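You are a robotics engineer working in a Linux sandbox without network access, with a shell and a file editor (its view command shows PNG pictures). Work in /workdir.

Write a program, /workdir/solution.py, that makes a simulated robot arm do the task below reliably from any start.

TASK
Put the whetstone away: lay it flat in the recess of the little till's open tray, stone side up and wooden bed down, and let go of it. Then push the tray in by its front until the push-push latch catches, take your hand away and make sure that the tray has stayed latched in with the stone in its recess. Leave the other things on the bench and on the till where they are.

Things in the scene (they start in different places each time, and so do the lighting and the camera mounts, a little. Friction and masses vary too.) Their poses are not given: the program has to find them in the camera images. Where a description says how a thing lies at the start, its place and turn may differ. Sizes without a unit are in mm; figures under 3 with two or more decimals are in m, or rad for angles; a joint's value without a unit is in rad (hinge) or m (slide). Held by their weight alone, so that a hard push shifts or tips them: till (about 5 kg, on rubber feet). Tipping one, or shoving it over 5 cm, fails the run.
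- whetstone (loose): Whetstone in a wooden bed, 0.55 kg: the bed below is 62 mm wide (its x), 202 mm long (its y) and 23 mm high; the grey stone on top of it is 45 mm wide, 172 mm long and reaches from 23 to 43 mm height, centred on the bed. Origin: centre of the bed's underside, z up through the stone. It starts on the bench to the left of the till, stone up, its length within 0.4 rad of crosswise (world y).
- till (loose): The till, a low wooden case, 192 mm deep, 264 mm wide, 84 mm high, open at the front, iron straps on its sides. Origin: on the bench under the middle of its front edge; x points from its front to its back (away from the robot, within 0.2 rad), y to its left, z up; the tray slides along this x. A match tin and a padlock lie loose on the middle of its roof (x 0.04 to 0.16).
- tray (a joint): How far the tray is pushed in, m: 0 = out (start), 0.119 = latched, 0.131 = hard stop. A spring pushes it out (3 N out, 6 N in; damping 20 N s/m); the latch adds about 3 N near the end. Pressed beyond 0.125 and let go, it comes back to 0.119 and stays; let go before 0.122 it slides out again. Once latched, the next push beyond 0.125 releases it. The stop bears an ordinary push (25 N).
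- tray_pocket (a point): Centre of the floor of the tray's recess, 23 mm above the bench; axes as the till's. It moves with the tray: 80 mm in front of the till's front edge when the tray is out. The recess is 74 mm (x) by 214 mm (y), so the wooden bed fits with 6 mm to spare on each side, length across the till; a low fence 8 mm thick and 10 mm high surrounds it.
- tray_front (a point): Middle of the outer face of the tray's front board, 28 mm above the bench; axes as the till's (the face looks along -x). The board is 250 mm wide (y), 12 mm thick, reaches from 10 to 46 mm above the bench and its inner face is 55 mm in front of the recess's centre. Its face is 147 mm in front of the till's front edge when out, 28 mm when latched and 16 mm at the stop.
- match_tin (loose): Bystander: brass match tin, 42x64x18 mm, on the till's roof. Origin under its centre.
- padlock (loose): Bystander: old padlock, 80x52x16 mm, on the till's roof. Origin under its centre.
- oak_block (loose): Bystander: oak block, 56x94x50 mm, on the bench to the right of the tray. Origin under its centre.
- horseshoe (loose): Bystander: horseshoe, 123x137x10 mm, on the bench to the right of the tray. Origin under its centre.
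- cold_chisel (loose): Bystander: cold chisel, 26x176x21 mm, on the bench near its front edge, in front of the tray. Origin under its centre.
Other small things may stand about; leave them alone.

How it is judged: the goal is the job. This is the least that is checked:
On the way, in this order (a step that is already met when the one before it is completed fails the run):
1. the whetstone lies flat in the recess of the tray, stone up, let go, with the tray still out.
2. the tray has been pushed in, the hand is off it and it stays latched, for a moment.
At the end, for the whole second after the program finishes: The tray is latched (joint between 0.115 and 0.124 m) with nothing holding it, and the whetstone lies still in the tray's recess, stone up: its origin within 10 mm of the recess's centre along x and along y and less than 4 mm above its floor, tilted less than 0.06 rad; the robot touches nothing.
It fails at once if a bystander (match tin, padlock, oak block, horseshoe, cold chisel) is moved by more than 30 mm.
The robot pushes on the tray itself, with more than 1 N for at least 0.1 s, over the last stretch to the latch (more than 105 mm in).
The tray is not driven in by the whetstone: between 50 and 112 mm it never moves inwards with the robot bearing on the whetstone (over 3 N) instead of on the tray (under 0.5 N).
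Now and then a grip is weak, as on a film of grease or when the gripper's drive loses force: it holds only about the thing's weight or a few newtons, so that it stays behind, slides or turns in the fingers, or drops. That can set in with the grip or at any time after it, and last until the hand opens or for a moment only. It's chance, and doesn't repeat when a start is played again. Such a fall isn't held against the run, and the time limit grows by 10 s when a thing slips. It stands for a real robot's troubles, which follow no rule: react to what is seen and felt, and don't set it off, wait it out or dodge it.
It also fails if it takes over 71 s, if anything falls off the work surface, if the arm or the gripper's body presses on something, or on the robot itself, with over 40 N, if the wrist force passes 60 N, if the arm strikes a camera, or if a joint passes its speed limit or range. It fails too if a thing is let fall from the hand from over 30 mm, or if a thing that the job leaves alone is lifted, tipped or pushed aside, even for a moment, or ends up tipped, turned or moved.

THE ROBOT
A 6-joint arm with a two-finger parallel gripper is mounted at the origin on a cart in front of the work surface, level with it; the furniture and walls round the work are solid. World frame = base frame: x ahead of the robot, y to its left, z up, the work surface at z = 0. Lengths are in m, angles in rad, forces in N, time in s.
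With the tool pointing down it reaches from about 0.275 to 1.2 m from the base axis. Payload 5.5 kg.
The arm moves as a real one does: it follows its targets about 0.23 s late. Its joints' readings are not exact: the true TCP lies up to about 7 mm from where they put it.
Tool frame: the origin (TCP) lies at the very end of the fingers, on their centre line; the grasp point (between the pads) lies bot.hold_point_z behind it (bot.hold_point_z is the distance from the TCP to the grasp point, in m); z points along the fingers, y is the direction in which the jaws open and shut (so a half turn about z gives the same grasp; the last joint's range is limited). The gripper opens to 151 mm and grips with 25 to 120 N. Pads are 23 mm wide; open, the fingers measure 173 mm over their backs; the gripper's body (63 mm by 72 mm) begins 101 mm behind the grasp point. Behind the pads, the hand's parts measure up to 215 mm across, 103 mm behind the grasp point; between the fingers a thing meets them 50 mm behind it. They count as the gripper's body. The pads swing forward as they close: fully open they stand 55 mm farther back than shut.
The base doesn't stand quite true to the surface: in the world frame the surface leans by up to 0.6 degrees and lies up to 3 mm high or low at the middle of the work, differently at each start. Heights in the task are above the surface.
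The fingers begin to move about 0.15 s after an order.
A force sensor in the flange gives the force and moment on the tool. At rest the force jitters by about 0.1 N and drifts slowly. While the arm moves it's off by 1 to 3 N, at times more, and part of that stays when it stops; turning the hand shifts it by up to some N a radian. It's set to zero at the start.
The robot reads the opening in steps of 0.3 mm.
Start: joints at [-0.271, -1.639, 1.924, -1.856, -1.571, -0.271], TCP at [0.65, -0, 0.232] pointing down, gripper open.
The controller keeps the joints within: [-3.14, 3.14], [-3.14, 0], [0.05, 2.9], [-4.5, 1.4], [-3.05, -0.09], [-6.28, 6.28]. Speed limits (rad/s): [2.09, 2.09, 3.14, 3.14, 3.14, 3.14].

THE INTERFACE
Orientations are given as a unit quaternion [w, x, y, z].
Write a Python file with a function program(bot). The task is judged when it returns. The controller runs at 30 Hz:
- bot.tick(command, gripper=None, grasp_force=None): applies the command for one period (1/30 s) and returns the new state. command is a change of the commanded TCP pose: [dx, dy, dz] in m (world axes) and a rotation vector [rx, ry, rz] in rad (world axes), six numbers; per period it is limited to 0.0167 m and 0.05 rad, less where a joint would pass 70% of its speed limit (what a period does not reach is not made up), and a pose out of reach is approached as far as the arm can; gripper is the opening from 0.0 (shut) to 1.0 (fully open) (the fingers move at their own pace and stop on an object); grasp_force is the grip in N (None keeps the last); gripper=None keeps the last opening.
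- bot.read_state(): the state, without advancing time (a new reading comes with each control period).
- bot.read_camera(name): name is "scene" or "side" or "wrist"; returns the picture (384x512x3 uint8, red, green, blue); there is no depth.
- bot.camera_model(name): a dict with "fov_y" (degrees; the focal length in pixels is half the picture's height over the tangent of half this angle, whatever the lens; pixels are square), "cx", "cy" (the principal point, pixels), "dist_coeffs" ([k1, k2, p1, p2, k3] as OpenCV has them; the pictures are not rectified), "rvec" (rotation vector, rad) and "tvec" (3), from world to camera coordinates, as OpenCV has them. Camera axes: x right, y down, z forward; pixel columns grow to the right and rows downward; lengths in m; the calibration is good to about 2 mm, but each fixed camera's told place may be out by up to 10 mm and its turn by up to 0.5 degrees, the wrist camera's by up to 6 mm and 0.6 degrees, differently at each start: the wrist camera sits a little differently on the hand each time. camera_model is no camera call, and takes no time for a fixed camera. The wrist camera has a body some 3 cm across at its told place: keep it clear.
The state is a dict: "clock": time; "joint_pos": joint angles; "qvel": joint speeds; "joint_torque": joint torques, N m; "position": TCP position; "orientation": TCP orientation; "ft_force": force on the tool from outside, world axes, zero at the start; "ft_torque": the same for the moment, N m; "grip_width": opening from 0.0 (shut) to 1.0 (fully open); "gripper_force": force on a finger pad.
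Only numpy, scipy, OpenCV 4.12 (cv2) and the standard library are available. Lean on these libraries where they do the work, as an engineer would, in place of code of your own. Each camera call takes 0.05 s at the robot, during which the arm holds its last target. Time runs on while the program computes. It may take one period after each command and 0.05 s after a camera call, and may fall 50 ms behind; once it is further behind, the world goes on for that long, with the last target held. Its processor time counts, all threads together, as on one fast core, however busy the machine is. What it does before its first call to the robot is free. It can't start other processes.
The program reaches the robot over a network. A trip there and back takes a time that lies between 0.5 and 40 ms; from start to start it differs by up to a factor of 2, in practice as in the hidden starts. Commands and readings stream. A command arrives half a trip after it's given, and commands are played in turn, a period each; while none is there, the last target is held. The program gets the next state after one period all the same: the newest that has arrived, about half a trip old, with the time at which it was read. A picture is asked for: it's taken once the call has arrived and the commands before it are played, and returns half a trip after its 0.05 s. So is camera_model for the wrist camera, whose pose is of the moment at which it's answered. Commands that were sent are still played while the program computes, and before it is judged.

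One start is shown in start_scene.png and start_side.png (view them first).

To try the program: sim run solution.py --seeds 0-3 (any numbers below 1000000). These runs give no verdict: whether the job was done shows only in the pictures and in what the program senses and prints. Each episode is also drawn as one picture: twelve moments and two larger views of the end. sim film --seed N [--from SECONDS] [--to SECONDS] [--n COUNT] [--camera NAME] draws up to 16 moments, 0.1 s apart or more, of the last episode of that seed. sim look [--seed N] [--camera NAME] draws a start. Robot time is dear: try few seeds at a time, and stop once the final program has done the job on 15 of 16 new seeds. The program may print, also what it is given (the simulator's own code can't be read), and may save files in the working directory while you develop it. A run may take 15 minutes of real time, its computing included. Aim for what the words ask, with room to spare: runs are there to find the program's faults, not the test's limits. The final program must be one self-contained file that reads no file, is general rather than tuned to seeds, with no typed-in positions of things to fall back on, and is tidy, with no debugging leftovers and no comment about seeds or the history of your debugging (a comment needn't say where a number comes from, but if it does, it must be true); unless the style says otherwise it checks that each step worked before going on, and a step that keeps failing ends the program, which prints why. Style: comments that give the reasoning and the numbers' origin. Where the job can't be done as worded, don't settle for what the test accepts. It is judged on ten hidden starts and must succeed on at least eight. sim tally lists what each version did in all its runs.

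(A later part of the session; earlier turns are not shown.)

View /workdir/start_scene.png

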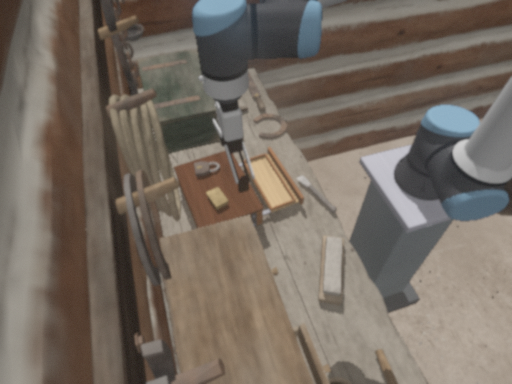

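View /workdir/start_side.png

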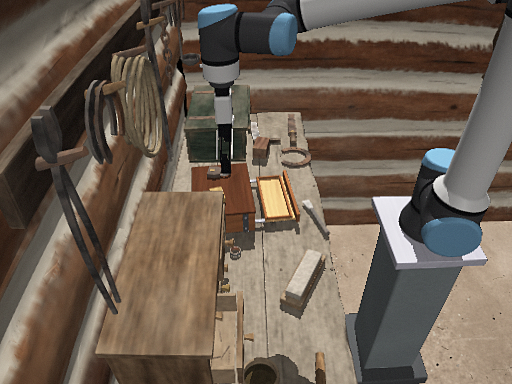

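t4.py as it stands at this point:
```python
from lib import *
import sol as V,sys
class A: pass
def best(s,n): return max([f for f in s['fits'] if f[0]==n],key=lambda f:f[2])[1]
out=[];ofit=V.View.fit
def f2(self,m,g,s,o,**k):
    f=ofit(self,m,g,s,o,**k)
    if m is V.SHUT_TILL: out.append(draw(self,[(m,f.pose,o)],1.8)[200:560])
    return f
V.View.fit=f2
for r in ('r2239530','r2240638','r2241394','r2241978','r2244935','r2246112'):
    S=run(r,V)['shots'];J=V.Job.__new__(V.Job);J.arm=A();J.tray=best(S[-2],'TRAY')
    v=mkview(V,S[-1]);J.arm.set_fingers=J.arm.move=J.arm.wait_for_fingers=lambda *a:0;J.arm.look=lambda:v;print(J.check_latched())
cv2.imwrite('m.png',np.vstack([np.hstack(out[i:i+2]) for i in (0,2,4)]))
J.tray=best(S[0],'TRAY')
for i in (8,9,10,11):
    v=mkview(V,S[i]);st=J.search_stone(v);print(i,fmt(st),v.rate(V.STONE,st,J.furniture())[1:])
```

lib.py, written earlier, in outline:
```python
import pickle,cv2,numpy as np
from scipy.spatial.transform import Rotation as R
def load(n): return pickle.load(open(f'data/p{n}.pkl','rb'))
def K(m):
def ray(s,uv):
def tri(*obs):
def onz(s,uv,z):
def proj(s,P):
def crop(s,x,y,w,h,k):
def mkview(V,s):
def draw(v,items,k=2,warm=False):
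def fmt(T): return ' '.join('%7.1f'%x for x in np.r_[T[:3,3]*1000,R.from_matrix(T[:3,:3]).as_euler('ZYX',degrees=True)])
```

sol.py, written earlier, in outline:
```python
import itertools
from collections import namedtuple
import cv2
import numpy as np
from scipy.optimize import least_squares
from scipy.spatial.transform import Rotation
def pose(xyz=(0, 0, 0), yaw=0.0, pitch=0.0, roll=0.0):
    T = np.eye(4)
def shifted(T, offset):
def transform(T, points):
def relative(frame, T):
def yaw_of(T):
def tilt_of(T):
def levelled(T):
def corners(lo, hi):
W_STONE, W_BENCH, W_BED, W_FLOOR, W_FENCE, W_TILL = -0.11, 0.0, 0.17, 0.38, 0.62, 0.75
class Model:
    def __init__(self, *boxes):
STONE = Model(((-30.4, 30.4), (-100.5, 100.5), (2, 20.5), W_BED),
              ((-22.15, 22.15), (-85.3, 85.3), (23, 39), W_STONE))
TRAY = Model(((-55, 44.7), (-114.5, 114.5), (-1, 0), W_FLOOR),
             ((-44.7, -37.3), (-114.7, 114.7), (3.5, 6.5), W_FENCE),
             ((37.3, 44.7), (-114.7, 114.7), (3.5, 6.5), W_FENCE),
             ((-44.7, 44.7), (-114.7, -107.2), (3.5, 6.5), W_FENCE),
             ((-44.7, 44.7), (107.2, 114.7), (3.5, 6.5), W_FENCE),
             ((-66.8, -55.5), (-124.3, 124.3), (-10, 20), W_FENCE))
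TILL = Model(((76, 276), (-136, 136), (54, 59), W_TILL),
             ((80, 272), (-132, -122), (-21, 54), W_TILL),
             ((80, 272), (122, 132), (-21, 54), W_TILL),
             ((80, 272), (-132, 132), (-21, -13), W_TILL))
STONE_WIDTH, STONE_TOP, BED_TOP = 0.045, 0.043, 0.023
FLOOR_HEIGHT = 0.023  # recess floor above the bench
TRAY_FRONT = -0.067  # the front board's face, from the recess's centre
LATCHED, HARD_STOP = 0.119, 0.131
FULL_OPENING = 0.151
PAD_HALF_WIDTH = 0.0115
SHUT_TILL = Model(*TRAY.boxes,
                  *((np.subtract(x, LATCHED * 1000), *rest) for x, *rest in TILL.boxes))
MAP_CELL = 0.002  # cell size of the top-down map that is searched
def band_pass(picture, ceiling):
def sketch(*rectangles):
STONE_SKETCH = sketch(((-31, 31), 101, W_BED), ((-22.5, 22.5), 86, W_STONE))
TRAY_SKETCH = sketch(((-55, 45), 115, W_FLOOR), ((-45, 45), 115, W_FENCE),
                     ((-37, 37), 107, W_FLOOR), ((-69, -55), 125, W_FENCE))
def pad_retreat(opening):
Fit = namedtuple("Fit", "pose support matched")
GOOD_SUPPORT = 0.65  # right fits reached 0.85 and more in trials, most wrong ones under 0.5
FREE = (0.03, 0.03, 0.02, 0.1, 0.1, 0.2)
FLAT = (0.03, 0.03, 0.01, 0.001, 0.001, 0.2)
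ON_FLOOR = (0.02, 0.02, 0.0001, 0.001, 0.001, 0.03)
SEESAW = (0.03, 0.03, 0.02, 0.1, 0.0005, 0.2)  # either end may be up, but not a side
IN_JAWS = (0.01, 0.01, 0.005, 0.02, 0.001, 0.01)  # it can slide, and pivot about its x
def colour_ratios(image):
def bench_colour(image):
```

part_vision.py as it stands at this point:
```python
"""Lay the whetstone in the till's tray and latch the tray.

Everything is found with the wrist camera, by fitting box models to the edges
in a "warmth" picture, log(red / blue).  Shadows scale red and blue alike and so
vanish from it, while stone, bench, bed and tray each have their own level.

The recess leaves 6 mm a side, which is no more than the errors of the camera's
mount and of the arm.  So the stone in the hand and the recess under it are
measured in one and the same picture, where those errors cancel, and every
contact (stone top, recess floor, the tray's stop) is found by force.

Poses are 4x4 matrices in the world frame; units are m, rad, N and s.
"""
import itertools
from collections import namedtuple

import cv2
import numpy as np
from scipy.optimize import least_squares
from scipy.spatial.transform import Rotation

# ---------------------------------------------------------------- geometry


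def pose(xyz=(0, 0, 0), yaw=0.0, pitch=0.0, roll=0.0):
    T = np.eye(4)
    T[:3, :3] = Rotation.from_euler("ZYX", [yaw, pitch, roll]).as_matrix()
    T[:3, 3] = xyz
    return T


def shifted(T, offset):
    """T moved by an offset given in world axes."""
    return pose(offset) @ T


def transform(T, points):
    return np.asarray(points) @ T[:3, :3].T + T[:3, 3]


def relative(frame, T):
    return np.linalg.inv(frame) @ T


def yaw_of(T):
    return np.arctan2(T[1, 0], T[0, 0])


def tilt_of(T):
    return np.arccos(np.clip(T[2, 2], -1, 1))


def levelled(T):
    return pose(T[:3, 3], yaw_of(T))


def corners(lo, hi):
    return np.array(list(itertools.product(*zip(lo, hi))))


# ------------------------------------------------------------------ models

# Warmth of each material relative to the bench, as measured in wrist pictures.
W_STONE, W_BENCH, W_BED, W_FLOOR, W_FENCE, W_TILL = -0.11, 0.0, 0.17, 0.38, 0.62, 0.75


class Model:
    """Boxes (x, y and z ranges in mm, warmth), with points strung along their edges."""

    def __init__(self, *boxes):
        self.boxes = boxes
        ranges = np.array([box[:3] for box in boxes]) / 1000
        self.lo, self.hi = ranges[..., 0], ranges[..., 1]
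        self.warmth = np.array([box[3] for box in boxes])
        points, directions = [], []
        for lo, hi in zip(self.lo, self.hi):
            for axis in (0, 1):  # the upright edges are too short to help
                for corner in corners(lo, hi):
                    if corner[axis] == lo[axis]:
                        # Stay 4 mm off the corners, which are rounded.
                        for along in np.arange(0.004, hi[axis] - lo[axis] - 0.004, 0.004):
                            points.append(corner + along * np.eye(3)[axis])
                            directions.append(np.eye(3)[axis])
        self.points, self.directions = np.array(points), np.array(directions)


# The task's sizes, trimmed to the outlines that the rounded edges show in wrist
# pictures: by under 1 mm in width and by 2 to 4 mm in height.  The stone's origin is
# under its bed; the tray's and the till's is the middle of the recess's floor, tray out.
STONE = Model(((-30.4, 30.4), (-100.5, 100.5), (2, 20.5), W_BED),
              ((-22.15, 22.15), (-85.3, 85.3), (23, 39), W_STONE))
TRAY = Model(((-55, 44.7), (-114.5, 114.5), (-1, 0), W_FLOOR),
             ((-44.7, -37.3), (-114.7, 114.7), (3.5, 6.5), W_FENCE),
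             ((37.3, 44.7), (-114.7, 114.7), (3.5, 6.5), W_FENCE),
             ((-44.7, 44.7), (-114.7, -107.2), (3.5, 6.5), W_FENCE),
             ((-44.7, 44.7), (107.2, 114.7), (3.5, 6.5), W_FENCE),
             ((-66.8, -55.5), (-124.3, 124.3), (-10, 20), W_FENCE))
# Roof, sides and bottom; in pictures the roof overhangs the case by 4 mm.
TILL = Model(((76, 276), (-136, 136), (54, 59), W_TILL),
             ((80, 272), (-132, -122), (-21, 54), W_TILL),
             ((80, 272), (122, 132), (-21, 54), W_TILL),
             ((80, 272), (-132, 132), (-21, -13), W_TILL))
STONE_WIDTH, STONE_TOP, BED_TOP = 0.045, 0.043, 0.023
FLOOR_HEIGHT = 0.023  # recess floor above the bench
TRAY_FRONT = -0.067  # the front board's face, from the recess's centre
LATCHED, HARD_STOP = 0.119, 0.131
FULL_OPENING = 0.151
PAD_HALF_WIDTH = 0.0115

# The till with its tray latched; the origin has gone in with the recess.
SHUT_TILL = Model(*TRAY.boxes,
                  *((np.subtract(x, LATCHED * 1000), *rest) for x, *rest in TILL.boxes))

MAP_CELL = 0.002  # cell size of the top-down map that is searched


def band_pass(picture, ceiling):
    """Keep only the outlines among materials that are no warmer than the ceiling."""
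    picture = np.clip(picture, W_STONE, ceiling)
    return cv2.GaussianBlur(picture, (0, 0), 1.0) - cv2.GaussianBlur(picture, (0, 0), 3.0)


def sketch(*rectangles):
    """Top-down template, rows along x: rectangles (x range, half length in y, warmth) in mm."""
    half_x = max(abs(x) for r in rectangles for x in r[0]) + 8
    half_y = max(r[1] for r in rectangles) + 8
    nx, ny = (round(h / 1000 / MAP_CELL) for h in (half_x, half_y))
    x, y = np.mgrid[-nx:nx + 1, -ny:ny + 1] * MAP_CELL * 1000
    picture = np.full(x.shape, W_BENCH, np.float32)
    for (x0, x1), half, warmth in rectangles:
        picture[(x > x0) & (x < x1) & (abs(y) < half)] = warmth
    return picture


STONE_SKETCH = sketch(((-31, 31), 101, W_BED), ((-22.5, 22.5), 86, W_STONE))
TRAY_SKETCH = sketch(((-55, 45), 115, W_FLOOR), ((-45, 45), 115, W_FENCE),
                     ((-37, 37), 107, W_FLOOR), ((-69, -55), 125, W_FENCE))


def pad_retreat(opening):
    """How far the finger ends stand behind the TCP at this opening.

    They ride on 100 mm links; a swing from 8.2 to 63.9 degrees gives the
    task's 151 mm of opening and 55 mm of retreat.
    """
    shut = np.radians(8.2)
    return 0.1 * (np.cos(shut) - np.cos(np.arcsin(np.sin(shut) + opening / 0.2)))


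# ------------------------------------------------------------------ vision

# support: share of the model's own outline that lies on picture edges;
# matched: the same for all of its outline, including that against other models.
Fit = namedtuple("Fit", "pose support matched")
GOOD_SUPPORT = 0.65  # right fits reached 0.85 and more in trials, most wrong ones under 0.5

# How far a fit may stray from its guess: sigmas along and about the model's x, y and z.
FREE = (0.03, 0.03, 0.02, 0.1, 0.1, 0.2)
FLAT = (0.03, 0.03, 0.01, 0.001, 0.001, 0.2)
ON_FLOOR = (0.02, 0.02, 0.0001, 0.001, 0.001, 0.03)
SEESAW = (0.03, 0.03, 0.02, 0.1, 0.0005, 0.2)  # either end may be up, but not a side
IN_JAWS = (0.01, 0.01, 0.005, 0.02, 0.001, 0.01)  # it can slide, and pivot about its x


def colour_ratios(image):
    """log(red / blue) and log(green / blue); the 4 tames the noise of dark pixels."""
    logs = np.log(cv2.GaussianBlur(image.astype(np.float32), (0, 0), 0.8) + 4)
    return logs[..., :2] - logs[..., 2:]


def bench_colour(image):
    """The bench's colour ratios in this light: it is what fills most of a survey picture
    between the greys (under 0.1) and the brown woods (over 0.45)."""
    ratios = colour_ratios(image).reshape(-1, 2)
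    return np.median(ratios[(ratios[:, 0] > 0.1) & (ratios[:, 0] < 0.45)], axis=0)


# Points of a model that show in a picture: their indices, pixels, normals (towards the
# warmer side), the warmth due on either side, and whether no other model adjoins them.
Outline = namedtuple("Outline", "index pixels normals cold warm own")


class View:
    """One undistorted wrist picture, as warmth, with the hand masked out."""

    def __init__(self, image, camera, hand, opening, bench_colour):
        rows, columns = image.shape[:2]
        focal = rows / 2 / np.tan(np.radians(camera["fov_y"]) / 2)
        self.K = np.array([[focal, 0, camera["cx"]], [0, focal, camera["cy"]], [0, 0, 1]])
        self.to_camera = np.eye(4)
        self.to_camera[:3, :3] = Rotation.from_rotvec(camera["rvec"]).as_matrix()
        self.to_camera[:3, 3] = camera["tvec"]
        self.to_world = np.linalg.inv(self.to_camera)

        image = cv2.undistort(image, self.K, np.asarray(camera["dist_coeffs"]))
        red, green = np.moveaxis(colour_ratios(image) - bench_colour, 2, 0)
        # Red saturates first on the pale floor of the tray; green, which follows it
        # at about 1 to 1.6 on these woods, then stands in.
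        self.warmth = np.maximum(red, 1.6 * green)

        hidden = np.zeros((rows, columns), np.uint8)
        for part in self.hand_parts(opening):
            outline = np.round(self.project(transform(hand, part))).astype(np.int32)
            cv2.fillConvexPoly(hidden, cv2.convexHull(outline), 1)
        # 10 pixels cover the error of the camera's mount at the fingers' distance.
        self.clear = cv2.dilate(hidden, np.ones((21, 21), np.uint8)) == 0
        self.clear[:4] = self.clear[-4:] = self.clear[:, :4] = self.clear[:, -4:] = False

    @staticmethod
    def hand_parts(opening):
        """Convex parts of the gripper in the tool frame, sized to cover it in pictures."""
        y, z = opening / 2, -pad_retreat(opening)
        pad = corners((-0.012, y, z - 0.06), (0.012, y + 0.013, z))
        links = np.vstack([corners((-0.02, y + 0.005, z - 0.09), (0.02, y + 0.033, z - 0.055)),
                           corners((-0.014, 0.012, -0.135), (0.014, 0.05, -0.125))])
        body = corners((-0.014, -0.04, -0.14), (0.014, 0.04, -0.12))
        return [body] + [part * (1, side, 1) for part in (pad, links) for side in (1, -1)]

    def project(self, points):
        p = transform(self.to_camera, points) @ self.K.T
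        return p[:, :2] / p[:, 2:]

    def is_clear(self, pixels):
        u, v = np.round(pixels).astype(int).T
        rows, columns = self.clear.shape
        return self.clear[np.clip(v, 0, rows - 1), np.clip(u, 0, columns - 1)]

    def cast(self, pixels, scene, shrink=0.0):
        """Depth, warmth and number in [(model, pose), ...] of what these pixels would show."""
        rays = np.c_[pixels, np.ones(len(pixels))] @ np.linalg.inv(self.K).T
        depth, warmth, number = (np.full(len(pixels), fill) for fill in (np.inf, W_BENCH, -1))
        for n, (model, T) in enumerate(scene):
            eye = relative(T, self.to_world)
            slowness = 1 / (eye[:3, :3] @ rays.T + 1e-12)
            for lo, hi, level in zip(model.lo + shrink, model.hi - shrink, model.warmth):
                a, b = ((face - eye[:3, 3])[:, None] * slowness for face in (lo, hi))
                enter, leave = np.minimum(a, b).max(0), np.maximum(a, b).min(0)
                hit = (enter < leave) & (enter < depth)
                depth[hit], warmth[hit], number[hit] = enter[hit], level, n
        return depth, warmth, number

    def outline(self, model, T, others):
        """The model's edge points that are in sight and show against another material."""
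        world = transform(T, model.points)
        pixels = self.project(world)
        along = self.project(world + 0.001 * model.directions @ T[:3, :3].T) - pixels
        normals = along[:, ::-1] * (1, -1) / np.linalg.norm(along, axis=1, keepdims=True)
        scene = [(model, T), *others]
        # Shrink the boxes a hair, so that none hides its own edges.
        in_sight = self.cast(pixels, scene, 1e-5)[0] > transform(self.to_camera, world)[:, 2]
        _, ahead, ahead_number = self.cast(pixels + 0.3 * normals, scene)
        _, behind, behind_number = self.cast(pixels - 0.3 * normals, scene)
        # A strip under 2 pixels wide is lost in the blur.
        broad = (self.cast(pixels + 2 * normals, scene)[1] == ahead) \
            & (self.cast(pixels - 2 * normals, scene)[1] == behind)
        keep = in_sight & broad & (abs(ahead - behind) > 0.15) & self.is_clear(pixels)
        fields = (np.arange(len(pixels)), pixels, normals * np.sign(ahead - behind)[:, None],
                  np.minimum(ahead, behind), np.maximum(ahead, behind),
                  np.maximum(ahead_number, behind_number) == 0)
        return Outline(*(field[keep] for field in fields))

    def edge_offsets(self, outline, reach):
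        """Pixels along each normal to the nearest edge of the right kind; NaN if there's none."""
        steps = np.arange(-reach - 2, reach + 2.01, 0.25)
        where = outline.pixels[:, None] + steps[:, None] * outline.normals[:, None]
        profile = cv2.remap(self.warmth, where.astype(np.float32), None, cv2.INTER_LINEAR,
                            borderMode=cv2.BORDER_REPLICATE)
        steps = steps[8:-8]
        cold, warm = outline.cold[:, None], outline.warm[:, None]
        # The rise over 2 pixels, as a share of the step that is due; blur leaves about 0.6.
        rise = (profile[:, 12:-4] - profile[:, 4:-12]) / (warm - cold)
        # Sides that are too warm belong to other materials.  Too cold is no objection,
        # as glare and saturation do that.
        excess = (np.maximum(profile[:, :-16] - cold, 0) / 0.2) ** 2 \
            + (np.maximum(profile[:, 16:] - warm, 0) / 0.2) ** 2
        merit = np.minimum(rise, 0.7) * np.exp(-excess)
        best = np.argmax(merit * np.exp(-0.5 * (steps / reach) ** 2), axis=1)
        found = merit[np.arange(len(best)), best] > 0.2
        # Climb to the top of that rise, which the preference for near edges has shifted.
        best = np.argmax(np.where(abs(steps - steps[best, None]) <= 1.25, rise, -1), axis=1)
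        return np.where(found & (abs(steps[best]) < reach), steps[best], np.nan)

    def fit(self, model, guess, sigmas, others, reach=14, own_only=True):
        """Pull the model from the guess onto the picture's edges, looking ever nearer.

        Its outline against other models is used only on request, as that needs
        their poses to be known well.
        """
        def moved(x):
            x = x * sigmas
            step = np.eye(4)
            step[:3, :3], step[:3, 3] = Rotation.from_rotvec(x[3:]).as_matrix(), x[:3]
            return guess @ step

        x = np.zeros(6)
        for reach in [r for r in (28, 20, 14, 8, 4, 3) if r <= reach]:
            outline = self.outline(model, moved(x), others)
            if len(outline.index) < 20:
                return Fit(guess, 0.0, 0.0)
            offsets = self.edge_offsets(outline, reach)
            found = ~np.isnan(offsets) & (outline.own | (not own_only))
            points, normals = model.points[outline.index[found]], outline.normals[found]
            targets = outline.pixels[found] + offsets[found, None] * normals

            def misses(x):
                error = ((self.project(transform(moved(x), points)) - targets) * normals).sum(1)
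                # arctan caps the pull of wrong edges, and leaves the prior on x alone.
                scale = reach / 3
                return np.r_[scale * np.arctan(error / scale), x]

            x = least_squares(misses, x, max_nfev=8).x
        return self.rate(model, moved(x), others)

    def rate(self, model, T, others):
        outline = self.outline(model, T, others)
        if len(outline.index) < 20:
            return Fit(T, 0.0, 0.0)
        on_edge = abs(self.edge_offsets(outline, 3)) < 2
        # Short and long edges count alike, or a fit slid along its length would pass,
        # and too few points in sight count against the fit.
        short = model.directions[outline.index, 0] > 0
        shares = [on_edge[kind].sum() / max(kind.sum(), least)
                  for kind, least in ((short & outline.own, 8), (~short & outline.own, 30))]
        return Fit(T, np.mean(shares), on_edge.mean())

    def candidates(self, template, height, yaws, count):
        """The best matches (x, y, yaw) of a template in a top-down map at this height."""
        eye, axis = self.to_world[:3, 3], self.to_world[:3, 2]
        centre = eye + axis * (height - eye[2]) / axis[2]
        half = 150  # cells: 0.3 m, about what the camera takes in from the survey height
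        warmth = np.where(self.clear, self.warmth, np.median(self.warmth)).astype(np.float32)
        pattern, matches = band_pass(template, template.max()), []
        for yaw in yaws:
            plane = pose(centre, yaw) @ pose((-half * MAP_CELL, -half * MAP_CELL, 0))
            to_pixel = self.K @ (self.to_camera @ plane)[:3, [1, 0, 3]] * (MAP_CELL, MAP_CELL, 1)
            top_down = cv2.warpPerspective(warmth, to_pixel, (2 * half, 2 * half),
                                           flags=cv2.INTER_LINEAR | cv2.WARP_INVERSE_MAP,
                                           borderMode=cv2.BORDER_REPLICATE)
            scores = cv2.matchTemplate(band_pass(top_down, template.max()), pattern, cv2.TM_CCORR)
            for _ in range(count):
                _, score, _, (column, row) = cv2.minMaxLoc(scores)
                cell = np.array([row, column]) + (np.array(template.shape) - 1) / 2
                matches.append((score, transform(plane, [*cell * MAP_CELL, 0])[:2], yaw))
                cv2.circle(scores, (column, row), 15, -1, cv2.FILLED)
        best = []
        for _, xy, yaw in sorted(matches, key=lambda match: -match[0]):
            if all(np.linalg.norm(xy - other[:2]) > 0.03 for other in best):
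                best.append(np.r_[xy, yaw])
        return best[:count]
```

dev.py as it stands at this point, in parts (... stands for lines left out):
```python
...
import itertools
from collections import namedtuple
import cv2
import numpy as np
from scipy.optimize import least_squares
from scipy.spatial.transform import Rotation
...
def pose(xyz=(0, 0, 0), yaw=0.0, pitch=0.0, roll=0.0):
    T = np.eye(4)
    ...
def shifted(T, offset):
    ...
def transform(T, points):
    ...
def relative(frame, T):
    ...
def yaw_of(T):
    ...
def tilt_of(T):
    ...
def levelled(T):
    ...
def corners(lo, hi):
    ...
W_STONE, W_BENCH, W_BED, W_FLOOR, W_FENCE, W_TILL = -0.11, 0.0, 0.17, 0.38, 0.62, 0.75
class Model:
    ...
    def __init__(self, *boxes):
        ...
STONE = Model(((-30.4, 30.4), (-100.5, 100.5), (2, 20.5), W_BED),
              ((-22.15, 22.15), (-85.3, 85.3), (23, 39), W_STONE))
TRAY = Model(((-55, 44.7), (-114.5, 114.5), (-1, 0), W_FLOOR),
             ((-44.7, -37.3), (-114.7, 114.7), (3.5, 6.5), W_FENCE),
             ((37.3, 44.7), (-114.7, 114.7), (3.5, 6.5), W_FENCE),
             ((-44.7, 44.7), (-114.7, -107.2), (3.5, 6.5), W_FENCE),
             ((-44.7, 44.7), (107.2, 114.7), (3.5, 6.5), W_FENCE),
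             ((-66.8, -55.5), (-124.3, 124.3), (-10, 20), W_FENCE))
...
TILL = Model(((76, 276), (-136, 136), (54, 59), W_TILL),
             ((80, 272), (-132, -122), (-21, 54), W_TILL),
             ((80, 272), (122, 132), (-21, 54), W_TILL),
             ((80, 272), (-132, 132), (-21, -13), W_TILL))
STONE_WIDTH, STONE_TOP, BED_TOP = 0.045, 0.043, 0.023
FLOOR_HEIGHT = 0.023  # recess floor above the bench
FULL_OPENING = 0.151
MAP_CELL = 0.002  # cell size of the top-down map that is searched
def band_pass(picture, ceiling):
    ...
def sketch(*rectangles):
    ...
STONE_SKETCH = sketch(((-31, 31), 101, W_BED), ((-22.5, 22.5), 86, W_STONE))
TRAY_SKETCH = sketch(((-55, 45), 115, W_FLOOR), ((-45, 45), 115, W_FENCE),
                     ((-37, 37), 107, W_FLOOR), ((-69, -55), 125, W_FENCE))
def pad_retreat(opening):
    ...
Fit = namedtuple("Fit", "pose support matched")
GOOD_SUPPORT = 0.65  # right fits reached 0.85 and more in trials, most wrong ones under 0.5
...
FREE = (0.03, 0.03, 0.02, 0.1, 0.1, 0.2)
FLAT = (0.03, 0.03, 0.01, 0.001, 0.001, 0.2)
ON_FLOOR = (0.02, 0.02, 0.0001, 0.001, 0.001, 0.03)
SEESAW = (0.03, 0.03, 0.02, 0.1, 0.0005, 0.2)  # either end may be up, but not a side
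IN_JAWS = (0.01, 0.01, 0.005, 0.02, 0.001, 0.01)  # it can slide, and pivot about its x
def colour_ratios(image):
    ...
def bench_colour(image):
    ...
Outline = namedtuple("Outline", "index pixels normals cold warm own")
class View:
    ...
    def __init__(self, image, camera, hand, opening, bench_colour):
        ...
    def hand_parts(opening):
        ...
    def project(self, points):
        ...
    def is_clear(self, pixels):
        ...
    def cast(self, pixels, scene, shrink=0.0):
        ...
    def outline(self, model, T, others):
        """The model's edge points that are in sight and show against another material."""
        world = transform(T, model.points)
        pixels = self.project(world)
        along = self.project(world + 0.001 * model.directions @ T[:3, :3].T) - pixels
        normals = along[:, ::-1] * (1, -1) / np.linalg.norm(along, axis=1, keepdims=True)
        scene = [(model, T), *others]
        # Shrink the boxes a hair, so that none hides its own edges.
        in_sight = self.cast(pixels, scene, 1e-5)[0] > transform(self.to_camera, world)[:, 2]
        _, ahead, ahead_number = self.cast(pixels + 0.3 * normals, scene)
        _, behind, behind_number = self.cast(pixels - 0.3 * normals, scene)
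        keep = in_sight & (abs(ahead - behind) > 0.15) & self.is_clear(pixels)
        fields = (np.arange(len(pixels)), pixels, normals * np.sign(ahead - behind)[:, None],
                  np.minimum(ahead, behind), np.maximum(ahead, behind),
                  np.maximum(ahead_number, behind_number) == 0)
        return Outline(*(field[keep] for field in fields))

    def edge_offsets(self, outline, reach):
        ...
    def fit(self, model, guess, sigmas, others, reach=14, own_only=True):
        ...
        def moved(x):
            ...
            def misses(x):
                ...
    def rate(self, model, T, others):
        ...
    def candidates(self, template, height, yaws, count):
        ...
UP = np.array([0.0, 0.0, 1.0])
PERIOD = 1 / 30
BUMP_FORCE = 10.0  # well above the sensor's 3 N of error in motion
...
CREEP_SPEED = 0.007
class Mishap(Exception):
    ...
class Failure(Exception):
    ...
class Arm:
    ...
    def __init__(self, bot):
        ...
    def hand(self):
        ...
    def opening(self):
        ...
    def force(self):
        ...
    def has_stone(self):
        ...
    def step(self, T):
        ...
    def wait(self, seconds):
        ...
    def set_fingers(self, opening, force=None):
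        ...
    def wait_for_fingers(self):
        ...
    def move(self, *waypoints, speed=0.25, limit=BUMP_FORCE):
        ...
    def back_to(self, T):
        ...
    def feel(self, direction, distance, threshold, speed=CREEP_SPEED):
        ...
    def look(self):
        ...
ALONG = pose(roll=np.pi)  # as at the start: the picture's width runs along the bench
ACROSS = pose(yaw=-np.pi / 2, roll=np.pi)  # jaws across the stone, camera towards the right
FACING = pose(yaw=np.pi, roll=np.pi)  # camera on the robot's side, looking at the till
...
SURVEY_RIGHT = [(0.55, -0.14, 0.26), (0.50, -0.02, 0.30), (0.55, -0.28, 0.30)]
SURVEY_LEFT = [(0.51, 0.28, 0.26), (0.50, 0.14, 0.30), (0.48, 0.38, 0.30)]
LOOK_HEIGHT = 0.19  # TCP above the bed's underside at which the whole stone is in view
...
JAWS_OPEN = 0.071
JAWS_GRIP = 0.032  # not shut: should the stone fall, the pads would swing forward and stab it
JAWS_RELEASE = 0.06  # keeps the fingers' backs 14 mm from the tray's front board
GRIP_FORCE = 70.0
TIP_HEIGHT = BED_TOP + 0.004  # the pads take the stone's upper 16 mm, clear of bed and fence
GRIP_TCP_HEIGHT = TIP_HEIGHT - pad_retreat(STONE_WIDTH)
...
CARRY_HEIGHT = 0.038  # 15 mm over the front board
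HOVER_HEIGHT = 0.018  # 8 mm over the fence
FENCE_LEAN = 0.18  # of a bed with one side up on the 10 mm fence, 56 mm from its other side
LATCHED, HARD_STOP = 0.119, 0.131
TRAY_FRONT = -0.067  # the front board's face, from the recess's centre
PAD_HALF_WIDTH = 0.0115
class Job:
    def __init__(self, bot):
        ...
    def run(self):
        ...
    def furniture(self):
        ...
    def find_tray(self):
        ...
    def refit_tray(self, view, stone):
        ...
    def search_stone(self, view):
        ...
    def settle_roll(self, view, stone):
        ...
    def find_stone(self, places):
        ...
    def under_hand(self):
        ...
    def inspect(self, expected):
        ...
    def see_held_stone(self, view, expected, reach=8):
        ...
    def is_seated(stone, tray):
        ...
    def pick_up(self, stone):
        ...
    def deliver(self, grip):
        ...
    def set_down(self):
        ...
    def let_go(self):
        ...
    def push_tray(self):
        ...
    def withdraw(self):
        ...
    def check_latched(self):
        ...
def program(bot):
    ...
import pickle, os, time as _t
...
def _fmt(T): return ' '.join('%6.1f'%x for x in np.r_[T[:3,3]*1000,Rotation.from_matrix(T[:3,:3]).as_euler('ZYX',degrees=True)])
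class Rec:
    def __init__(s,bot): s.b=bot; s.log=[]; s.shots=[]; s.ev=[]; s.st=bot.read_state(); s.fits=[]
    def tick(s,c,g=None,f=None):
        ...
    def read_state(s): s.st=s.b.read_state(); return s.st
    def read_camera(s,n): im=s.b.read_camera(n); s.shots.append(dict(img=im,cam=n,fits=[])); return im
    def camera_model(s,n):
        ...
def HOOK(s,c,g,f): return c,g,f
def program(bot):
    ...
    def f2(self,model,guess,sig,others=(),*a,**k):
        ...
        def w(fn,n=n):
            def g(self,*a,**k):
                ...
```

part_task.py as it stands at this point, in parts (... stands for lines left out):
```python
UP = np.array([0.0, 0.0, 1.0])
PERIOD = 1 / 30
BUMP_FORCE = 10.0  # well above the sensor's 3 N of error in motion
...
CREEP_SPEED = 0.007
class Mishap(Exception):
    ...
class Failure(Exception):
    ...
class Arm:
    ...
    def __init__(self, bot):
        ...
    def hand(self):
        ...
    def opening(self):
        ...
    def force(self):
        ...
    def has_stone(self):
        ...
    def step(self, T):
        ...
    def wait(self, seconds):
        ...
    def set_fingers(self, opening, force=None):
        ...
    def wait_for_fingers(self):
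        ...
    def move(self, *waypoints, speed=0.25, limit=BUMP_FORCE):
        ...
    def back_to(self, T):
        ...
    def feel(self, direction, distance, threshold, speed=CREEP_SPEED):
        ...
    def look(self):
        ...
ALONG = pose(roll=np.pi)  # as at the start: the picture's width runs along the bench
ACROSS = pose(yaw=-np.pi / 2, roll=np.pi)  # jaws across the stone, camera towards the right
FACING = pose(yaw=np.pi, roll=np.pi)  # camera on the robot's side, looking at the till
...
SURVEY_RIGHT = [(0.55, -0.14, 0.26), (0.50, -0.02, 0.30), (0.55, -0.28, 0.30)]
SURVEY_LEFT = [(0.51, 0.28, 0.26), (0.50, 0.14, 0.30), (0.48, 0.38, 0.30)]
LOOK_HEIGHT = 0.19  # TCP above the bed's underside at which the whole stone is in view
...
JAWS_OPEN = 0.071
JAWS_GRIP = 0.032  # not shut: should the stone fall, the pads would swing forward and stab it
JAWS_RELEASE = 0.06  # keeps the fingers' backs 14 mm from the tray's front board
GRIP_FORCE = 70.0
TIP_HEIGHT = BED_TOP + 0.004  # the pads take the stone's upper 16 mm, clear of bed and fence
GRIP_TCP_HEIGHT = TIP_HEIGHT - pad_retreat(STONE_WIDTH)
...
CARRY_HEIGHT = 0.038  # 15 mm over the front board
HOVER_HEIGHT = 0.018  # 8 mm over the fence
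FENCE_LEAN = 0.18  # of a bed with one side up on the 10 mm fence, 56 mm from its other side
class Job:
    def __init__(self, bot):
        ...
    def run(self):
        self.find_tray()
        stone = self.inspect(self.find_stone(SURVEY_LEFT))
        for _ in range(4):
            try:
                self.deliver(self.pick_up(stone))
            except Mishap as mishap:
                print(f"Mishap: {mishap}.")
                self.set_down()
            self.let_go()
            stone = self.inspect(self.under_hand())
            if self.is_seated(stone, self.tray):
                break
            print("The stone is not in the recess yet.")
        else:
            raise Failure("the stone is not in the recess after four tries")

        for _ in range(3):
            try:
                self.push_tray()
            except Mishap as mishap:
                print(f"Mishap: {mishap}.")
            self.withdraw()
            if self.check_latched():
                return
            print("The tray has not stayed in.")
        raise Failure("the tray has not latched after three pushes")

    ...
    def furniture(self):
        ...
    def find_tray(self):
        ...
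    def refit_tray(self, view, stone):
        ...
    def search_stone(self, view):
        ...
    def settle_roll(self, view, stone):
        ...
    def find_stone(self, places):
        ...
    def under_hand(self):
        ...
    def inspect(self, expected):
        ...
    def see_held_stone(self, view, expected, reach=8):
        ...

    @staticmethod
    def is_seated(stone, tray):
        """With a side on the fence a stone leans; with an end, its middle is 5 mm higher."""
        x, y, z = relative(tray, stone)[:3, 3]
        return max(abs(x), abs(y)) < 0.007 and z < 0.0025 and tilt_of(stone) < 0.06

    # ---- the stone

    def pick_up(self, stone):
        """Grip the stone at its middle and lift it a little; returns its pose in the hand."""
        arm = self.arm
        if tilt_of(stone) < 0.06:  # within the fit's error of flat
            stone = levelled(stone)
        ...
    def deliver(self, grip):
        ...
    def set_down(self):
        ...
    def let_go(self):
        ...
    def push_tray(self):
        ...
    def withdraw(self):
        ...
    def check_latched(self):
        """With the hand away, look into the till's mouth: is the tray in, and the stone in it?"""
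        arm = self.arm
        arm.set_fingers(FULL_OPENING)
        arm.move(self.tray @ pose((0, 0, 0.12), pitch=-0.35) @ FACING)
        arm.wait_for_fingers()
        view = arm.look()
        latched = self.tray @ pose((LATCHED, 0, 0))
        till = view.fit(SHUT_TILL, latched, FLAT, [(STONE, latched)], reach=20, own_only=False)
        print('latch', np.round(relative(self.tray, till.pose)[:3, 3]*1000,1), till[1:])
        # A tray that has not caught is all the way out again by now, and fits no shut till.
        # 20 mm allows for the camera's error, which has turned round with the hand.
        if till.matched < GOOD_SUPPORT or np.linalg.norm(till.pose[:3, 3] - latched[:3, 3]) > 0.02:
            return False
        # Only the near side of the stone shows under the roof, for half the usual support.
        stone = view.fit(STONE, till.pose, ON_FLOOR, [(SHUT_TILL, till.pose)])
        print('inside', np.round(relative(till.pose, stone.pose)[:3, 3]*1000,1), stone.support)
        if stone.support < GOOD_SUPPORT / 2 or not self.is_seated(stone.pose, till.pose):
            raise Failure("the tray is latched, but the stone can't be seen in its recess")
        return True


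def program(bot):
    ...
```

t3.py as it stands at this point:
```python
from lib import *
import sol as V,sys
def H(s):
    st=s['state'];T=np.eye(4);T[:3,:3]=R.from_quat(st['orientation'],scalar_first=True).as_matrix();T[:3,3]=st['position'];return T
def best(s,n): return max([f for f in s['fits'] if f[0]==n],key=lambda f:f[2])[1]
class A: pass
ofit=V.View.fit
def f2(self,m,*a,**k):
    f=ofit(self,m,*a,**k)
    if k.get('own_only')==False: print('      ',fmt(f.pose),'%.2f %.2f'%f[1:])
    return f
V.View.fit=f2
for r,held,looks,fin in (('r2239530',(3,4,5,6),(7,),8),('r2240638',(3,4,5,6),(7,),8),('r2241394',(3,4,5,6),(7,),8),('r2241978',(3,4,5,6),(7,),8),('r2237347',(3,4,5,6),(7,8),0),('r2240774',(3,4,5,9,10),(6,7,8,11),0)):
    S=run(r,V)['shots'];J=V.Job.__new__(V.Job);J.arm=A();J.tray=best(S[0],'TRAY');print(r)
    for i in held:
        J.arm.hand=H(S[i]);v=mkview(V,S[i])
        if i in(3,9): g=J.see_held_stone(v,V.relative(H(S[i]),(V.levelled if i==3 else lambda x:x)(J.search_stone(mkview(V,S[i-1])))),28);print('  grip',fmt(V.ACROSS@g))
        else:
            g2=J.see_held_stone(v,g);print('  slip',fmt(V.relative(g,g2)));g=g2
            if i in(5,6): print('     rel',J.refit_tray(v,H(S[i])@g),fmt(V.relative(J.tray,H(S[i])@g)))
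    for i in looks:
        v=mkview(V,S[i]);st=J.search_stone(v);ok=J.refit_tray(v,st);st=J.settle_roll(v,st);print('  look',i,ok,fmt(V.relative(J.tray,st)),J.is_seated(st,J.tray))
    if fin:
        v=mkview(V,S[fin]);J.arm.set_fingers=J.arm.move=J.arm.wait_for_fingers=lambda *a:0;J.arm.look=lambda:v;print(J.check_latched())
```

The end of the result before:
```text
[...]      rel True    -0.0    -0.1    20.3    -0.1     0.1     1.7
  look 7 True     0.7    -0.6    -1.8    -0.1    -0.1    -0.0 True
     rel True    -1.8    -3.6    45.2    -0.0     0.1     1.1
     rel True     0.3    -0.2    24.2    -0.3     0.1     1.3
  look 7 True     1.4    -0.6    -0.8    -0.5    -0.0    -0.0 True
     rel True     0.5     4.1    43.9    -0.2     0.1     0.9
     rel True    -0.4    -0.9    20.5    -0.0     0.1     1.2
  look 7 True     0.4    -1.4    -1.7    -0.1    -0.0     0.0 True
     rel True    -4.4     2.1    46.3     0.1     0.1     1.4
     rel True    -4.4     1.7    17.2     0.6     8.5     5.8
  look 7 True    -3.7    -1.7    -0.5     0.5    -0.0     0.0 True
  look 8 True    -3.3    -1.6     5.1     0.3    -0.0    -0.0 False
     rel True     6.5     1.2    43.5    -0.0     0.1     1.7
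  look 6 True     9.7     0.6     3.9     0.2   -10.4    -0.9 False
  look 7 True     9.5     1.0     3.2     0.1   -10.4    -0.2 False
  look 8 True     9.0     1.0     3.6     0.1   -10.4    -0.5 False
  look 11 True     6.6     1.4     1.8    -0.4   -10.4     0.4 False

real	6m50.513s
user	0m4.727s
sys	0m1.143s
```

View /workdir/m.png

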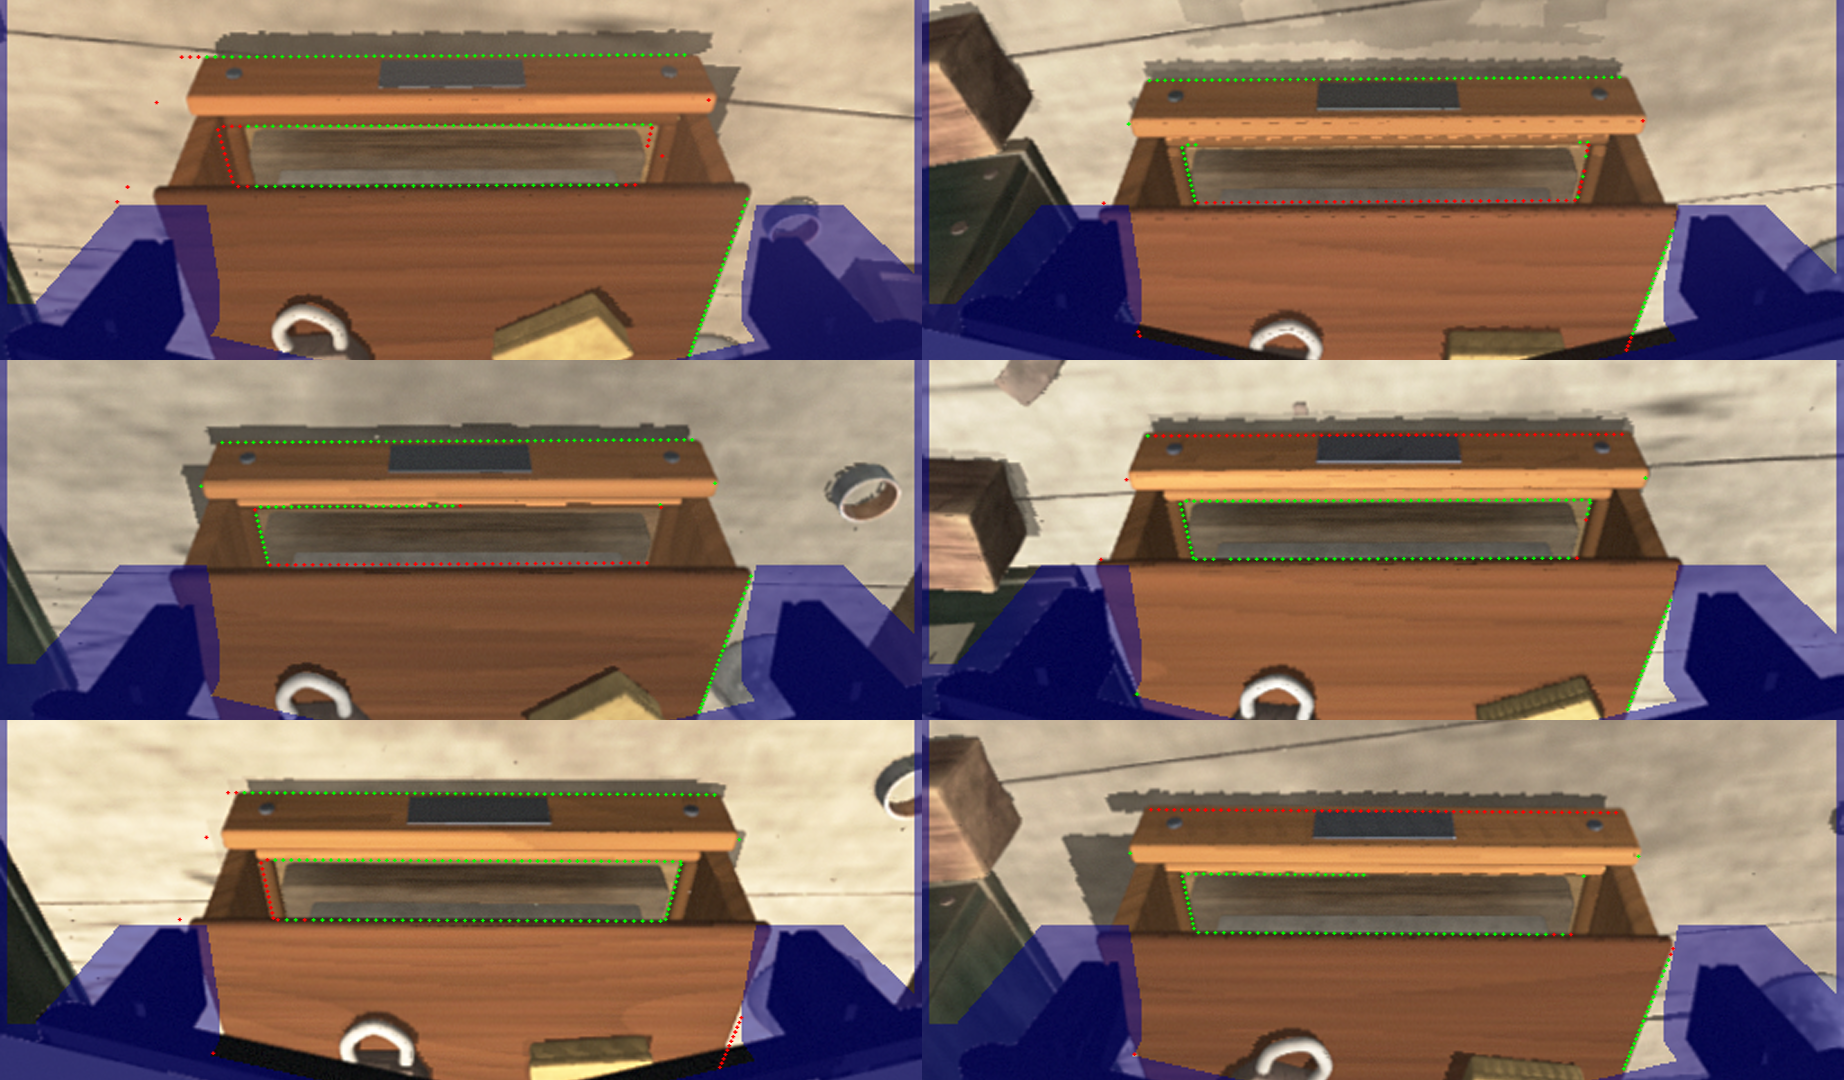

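```bash
cd /workdir; python3 - <<'E'
s=open('part_vision.py').read()
def rep(a,b):
    global s
    assert s.count(a)==1,a
    s=s.replace(a,b)
def between(a,b,new):
    global s
    i=s.index(a);j=s.index(b,i);s=s[:i]+new+s[j:]
rep("((76, 276), (-136, 136), (54, 59)","((78, 274), (-135, 135), (54, 59)")
rep("overhangs the case by 4 mm","overhangs the case by 2 to 3 mm")
rep("(-10, 20), W_FENCE","(-12, 20), W_FENCE")
between("        # A strip under 2","        fields =","        keep = in_sight & (abs(ahead - behind) > 0.15) & self.is_clear(pixels)\n")
between("    def rate(","    def candidates",'''    def rate(self, model, T, others):
        outline = self.outline(model, T, others)
        # A strip under 2 pixels wide may be lost in the blur: don't count on its edges.
        sides = (self.cast(outline.pixels + px * outline.normals, [(model, T), *others])[1]
                 for px in (-2, 2))
        broad = (next(sides) == outline.cold) & (next(sides) == outline.warm)
        if broad.sum() < 20:
            return Fit(T, 0.0, 0.0)
        on_edge = abs(self.edge_offsets(outline, 3)) < 2
        # Short and long edges count alike, or a fit slid along its length would pass,
        # and too few points in sight count against the fit.
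        own, short = broad & outline.own, model.directions[outline.index, 0] > 0
        shares = [on_edge[kind].sum() / max(kind.sum(), least)
                  for kind, least in ((own & short, 8), (own & ~short, 30))]
        return Fit(T, np.mean(shares), on_edge[broad].mean())

''')
rep('''        sides = (self.cast(outline.pixels + px * outline.normals, [(model, T), *others])[1]
                 for px in (-2, 2))
        broad = (next(sides) == outline.cold) & (next(sides) == outline.warm)
''','''        cold, warm = (self.cast(outline.pixels + px * outline.normals, [(model, T), *others])[1]
                      for px in (-2, 2))
        broad = (cold == outline.cold) & (warm == outline.warm)
''')
rep("FLOOR_HEIGHT = 0.023","BED_CORNERS = corners((-0.031, -0.101, 0), (0.031, 0.101, 0))\nRECESS_HALF_SIZE = (0.037, 0.107)\nFLOOR_HEIGHT = 0.023")
rep("ON_FLOOR = (0.02, 0.02, 0.0001,","ON_FLOOR = (0.02, 0.02, 0.0005,")
open('part_vision.py','w').write(s)
s=open('part_task.py').read()
between("    @staticmethod\n    def is_seated","    # ---- the stone",'''    def is_seated(self, stone):
        stone = relative(self.tray, stone)
        spare = np.min(RECESS_HALF_SIZE - abs(transform(stone, BED_CORNERS)[:, :2]))
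        # Within the fit's 1.5 mm of the fence, the bed may be against it or on it.  On it,
        # the stone leans or its middle is at least 5 mm higher.
        inside = spare > 0.0015 or (spare > -0.0015 and stone[2, 3] < 0.0025)
        return inside and tilt_of(stone) < 0.06

''')
rep("self.is_seated(stone, self.tray)","self.is_seated(stone)")
rep("or not self.is_seated(stone.pose, till.pose):","or abs(relative(till.pose, stone.pose)[0, 3]) > 0.01:")
rep("SHUT_TILL, latched, FLAT","SHUT_TILL, latched, ON_FLOOR")
open('part_task.py','w').write(s)
E
sed -i 's/J.is_seated(st,J.tray)/J.is_seated(st)/' t3.py
cat part_vision.py part_task.py > sol.py; python3 t4.py;python3 t3.py 2>&1| grep -E "look|Error"
cat > scan.py <<'E'
from lib import *
import sol as V
s0=load(3)[2];res=[];tr=[]
for n in range(4,201):
    s=dict(s0,img=cv2.imread(f'data/w{n}.png')[...,::-1].copy());v=mkview(V,s)
    F=[v.fit(V.STONE,V.pose((x,y,0),a),V.ON_FLOOR,[]) for x,y,a in v.candidates(V.STONE_SKETCH,.035,np.arange(-.45,.46,.07),4) if y>.1]
    F=[f for f in F if f.support>.7]
    if F:
        f=max(F,key=lambda f:f.support);res.append((n,*f.pose[:2,3],V.yaw_of(f.pose),f.support))
    G=[V.pose((x,y,.023),a) for x,y,a in v.candidates(V.TRAY_SKETCH,.03,np.arange(-.25,.26,.05),4)]
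    f=max((v.fit(V.TRAY,T,V.ON_FLOOR,[(V.TILL,T)]) for T in G),key=lambda f:f.support)
    if f.support>.7: tr.append((n,*f.pose[:2,3],V.yaw_of(f.pose)))
r=np.array(res);print(len(r),r.min(0),r.max(0));t=np.array(tr);print(len(t),t.min(0),t.max(0))
ex=r[:,1]+.0675*np.cos(r[:,3])-.616;ey=r[:,2]+.0675*np.sin(r[:,3])+.018-.365
m=np.minimum(ex,ey)
for i in np.argsort(-m)[:8]:print(r[i],ex[i].round(3),ey[i].round(3))
print(r[np.argsort(-r[:,1])[:6]]);print(t[np.argsort(t[:,1])[:3]],t[np.argsort(-t[:,1])[:3]],t[np.argsort(t[:,2])[:3]],t[np.argsort(-t[:,2])[:3]])
E
python3 scan.py
```

View /workdir/m.png

```text
latch [117.   -7.8   1.5] (np.float64(0.9375), np.float64(0.9425837320574163))
inside [ 0.6 -0.   0. ] 0.5
True
latch [121.3  -0.3   0.8] (np.float64(0.8846153846153846), np.float64(0.9090909090909091))
inside [ 0.1 -0.   0. ] 0.5
True
latch [122.5  -3.    1.3] (np.float64(0.9), np.float64(0.946078431372549))
inside [ 1.1 -0.   0. ] 0.5
True
latch [117.2   0.5   0.7] (np.float64(0.8820158102766799), np.float64(0.9408866995073891))
inside [ 0.2 -0.   0. ] 0.5
True
latch [118.1   6.    0.7] (np.float64(0.872093023255814), np.float64(0.9359605911330049))
inside [ 0.1 -0.   0. ] 0.5
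True
latch [126.3  -1.7   1.5] (np.float64(0.9666666666666667), np.float64(0.925))
inside [-0.3 -0.  -0. ] 0.5
True
8   543.0    12.7    30.6     1.0     2.5   -11.2 (np.float64(0.9816753926701571), np.float64(0.9700854700854701))
9   542.0    13.8    30.4     1.2     1.3   -11.9 (np.float64(0.8982617586912065), np.float64(0.9558823529411765))
10   540.9     4.0    29.0     2.0    -0.4   -14.1 (np.float64(0.9933774834437086), np.float64(0.9916317991631799))
11   542.0    14.1    29.9     0.9     1.1   -11.2 (np.float64(0.8982617586912065), np.float64(0.9607843137254902))
  look 7 True     0.9    -1.6    -0.4    -0.3    -0.1     0.0 True
  look 7 True     0.7    -0.7    -2.0    -0.1    -0.1    -0.0 True
  look 7 True     1.4    -0.6    -0.8    -0.5    -0.0    -0.0 True
  look 7 True     0.4    -1.4    -1.6    -0.1    -0.0     0.0 True
  look 7 True    -3.7    -1.7    -0.5     0.4    -0.0     0.0 True
  look 8 True    -3.6    -2.0     0.7     0.2    -0.1    -0.0 True
  look 6 True     9.7     0.6     3.9     0.2   -10.4    -0.9 False
  look 7 True     9.5     1.0     3.3     0.1   -10.4    -0.2 False
  look 8 True     9.0     1.0     3.6     0.1   -10.4    -0.5 False
  look 11 True     6.7     1.1     2.9    -0.2   -10.4    -0.3 False
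33 [12.      0.4506  0.1471 -0.5083  0.7447] [196.       0.5731   0.2375   0.2583   1.    ]
133 [ 5.      0.4635 -0.1935 -0.1796] [200.       0.5932  -0.0613   0.1751]
[174.       0.5313   0.1997   0.2583   0.9808] -0.019 -0.13
[123.       0.4913   0.2375  -0.4243   1.    ] -0.063 -0.137
[161.       0.5177   0.2138  -0.1065   1.    ] -0.031 -0.14
[106.       0.5539   0.2312  -0.3791   0.954 ] 0.001 -0.141
[88.      0.5107  0.2255 -0.3119  1.    ] -0.041 -0.142
[173.       0.548    0.1916   0.1853   1.    ] -0.002 -0.143
[149.       0.5317   0.1988   0.0772   1.    ] -0.017 -0.143
[13.      0.4836  0.212  -0.2248  1.    ] -0.067 -0.15
[[ 72.       0.5731   0.1796  -0.2233   0.9791]
 [ 28.       0.5716   0.1471  -0.1899   1.    ]
 [186.       0.5624   0.1997  -0.0788   0.9894]
 [ 24.       0.5597   0.1767  -0.2904   0.9947]
 [148.       0.5542   0.1885  -0.3197   0.9547]
 [106.       0.5539   0.2312  -0.3791   0.954 ]]
[[180.       0.4635  -0.1574  -0.1102]
 [ 93.       0.4667  -0.1574  -0.0279]
 [ 20.       0.4684  -0.1509   0.0093]] [[152.       0.5932  -0.1472   0.007 ]
 [ 46.       0.593   -0.154    0.0418]
 [120.       0.5908  -0.1571  -0.0781]] [[ 14.       0.5164  -0.1935   0.1258]
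 [ 61.       0.5515  -0.1918   0.0686]
 [173.       0.4726  -0.1907  -0.0061]] [[52.      0.5466 -0.0613 -0.1796]
 [18.      0.5133 -0.0615 -0.1555]
 [21.      0.5029 -0.0654 -0.1536]]
```

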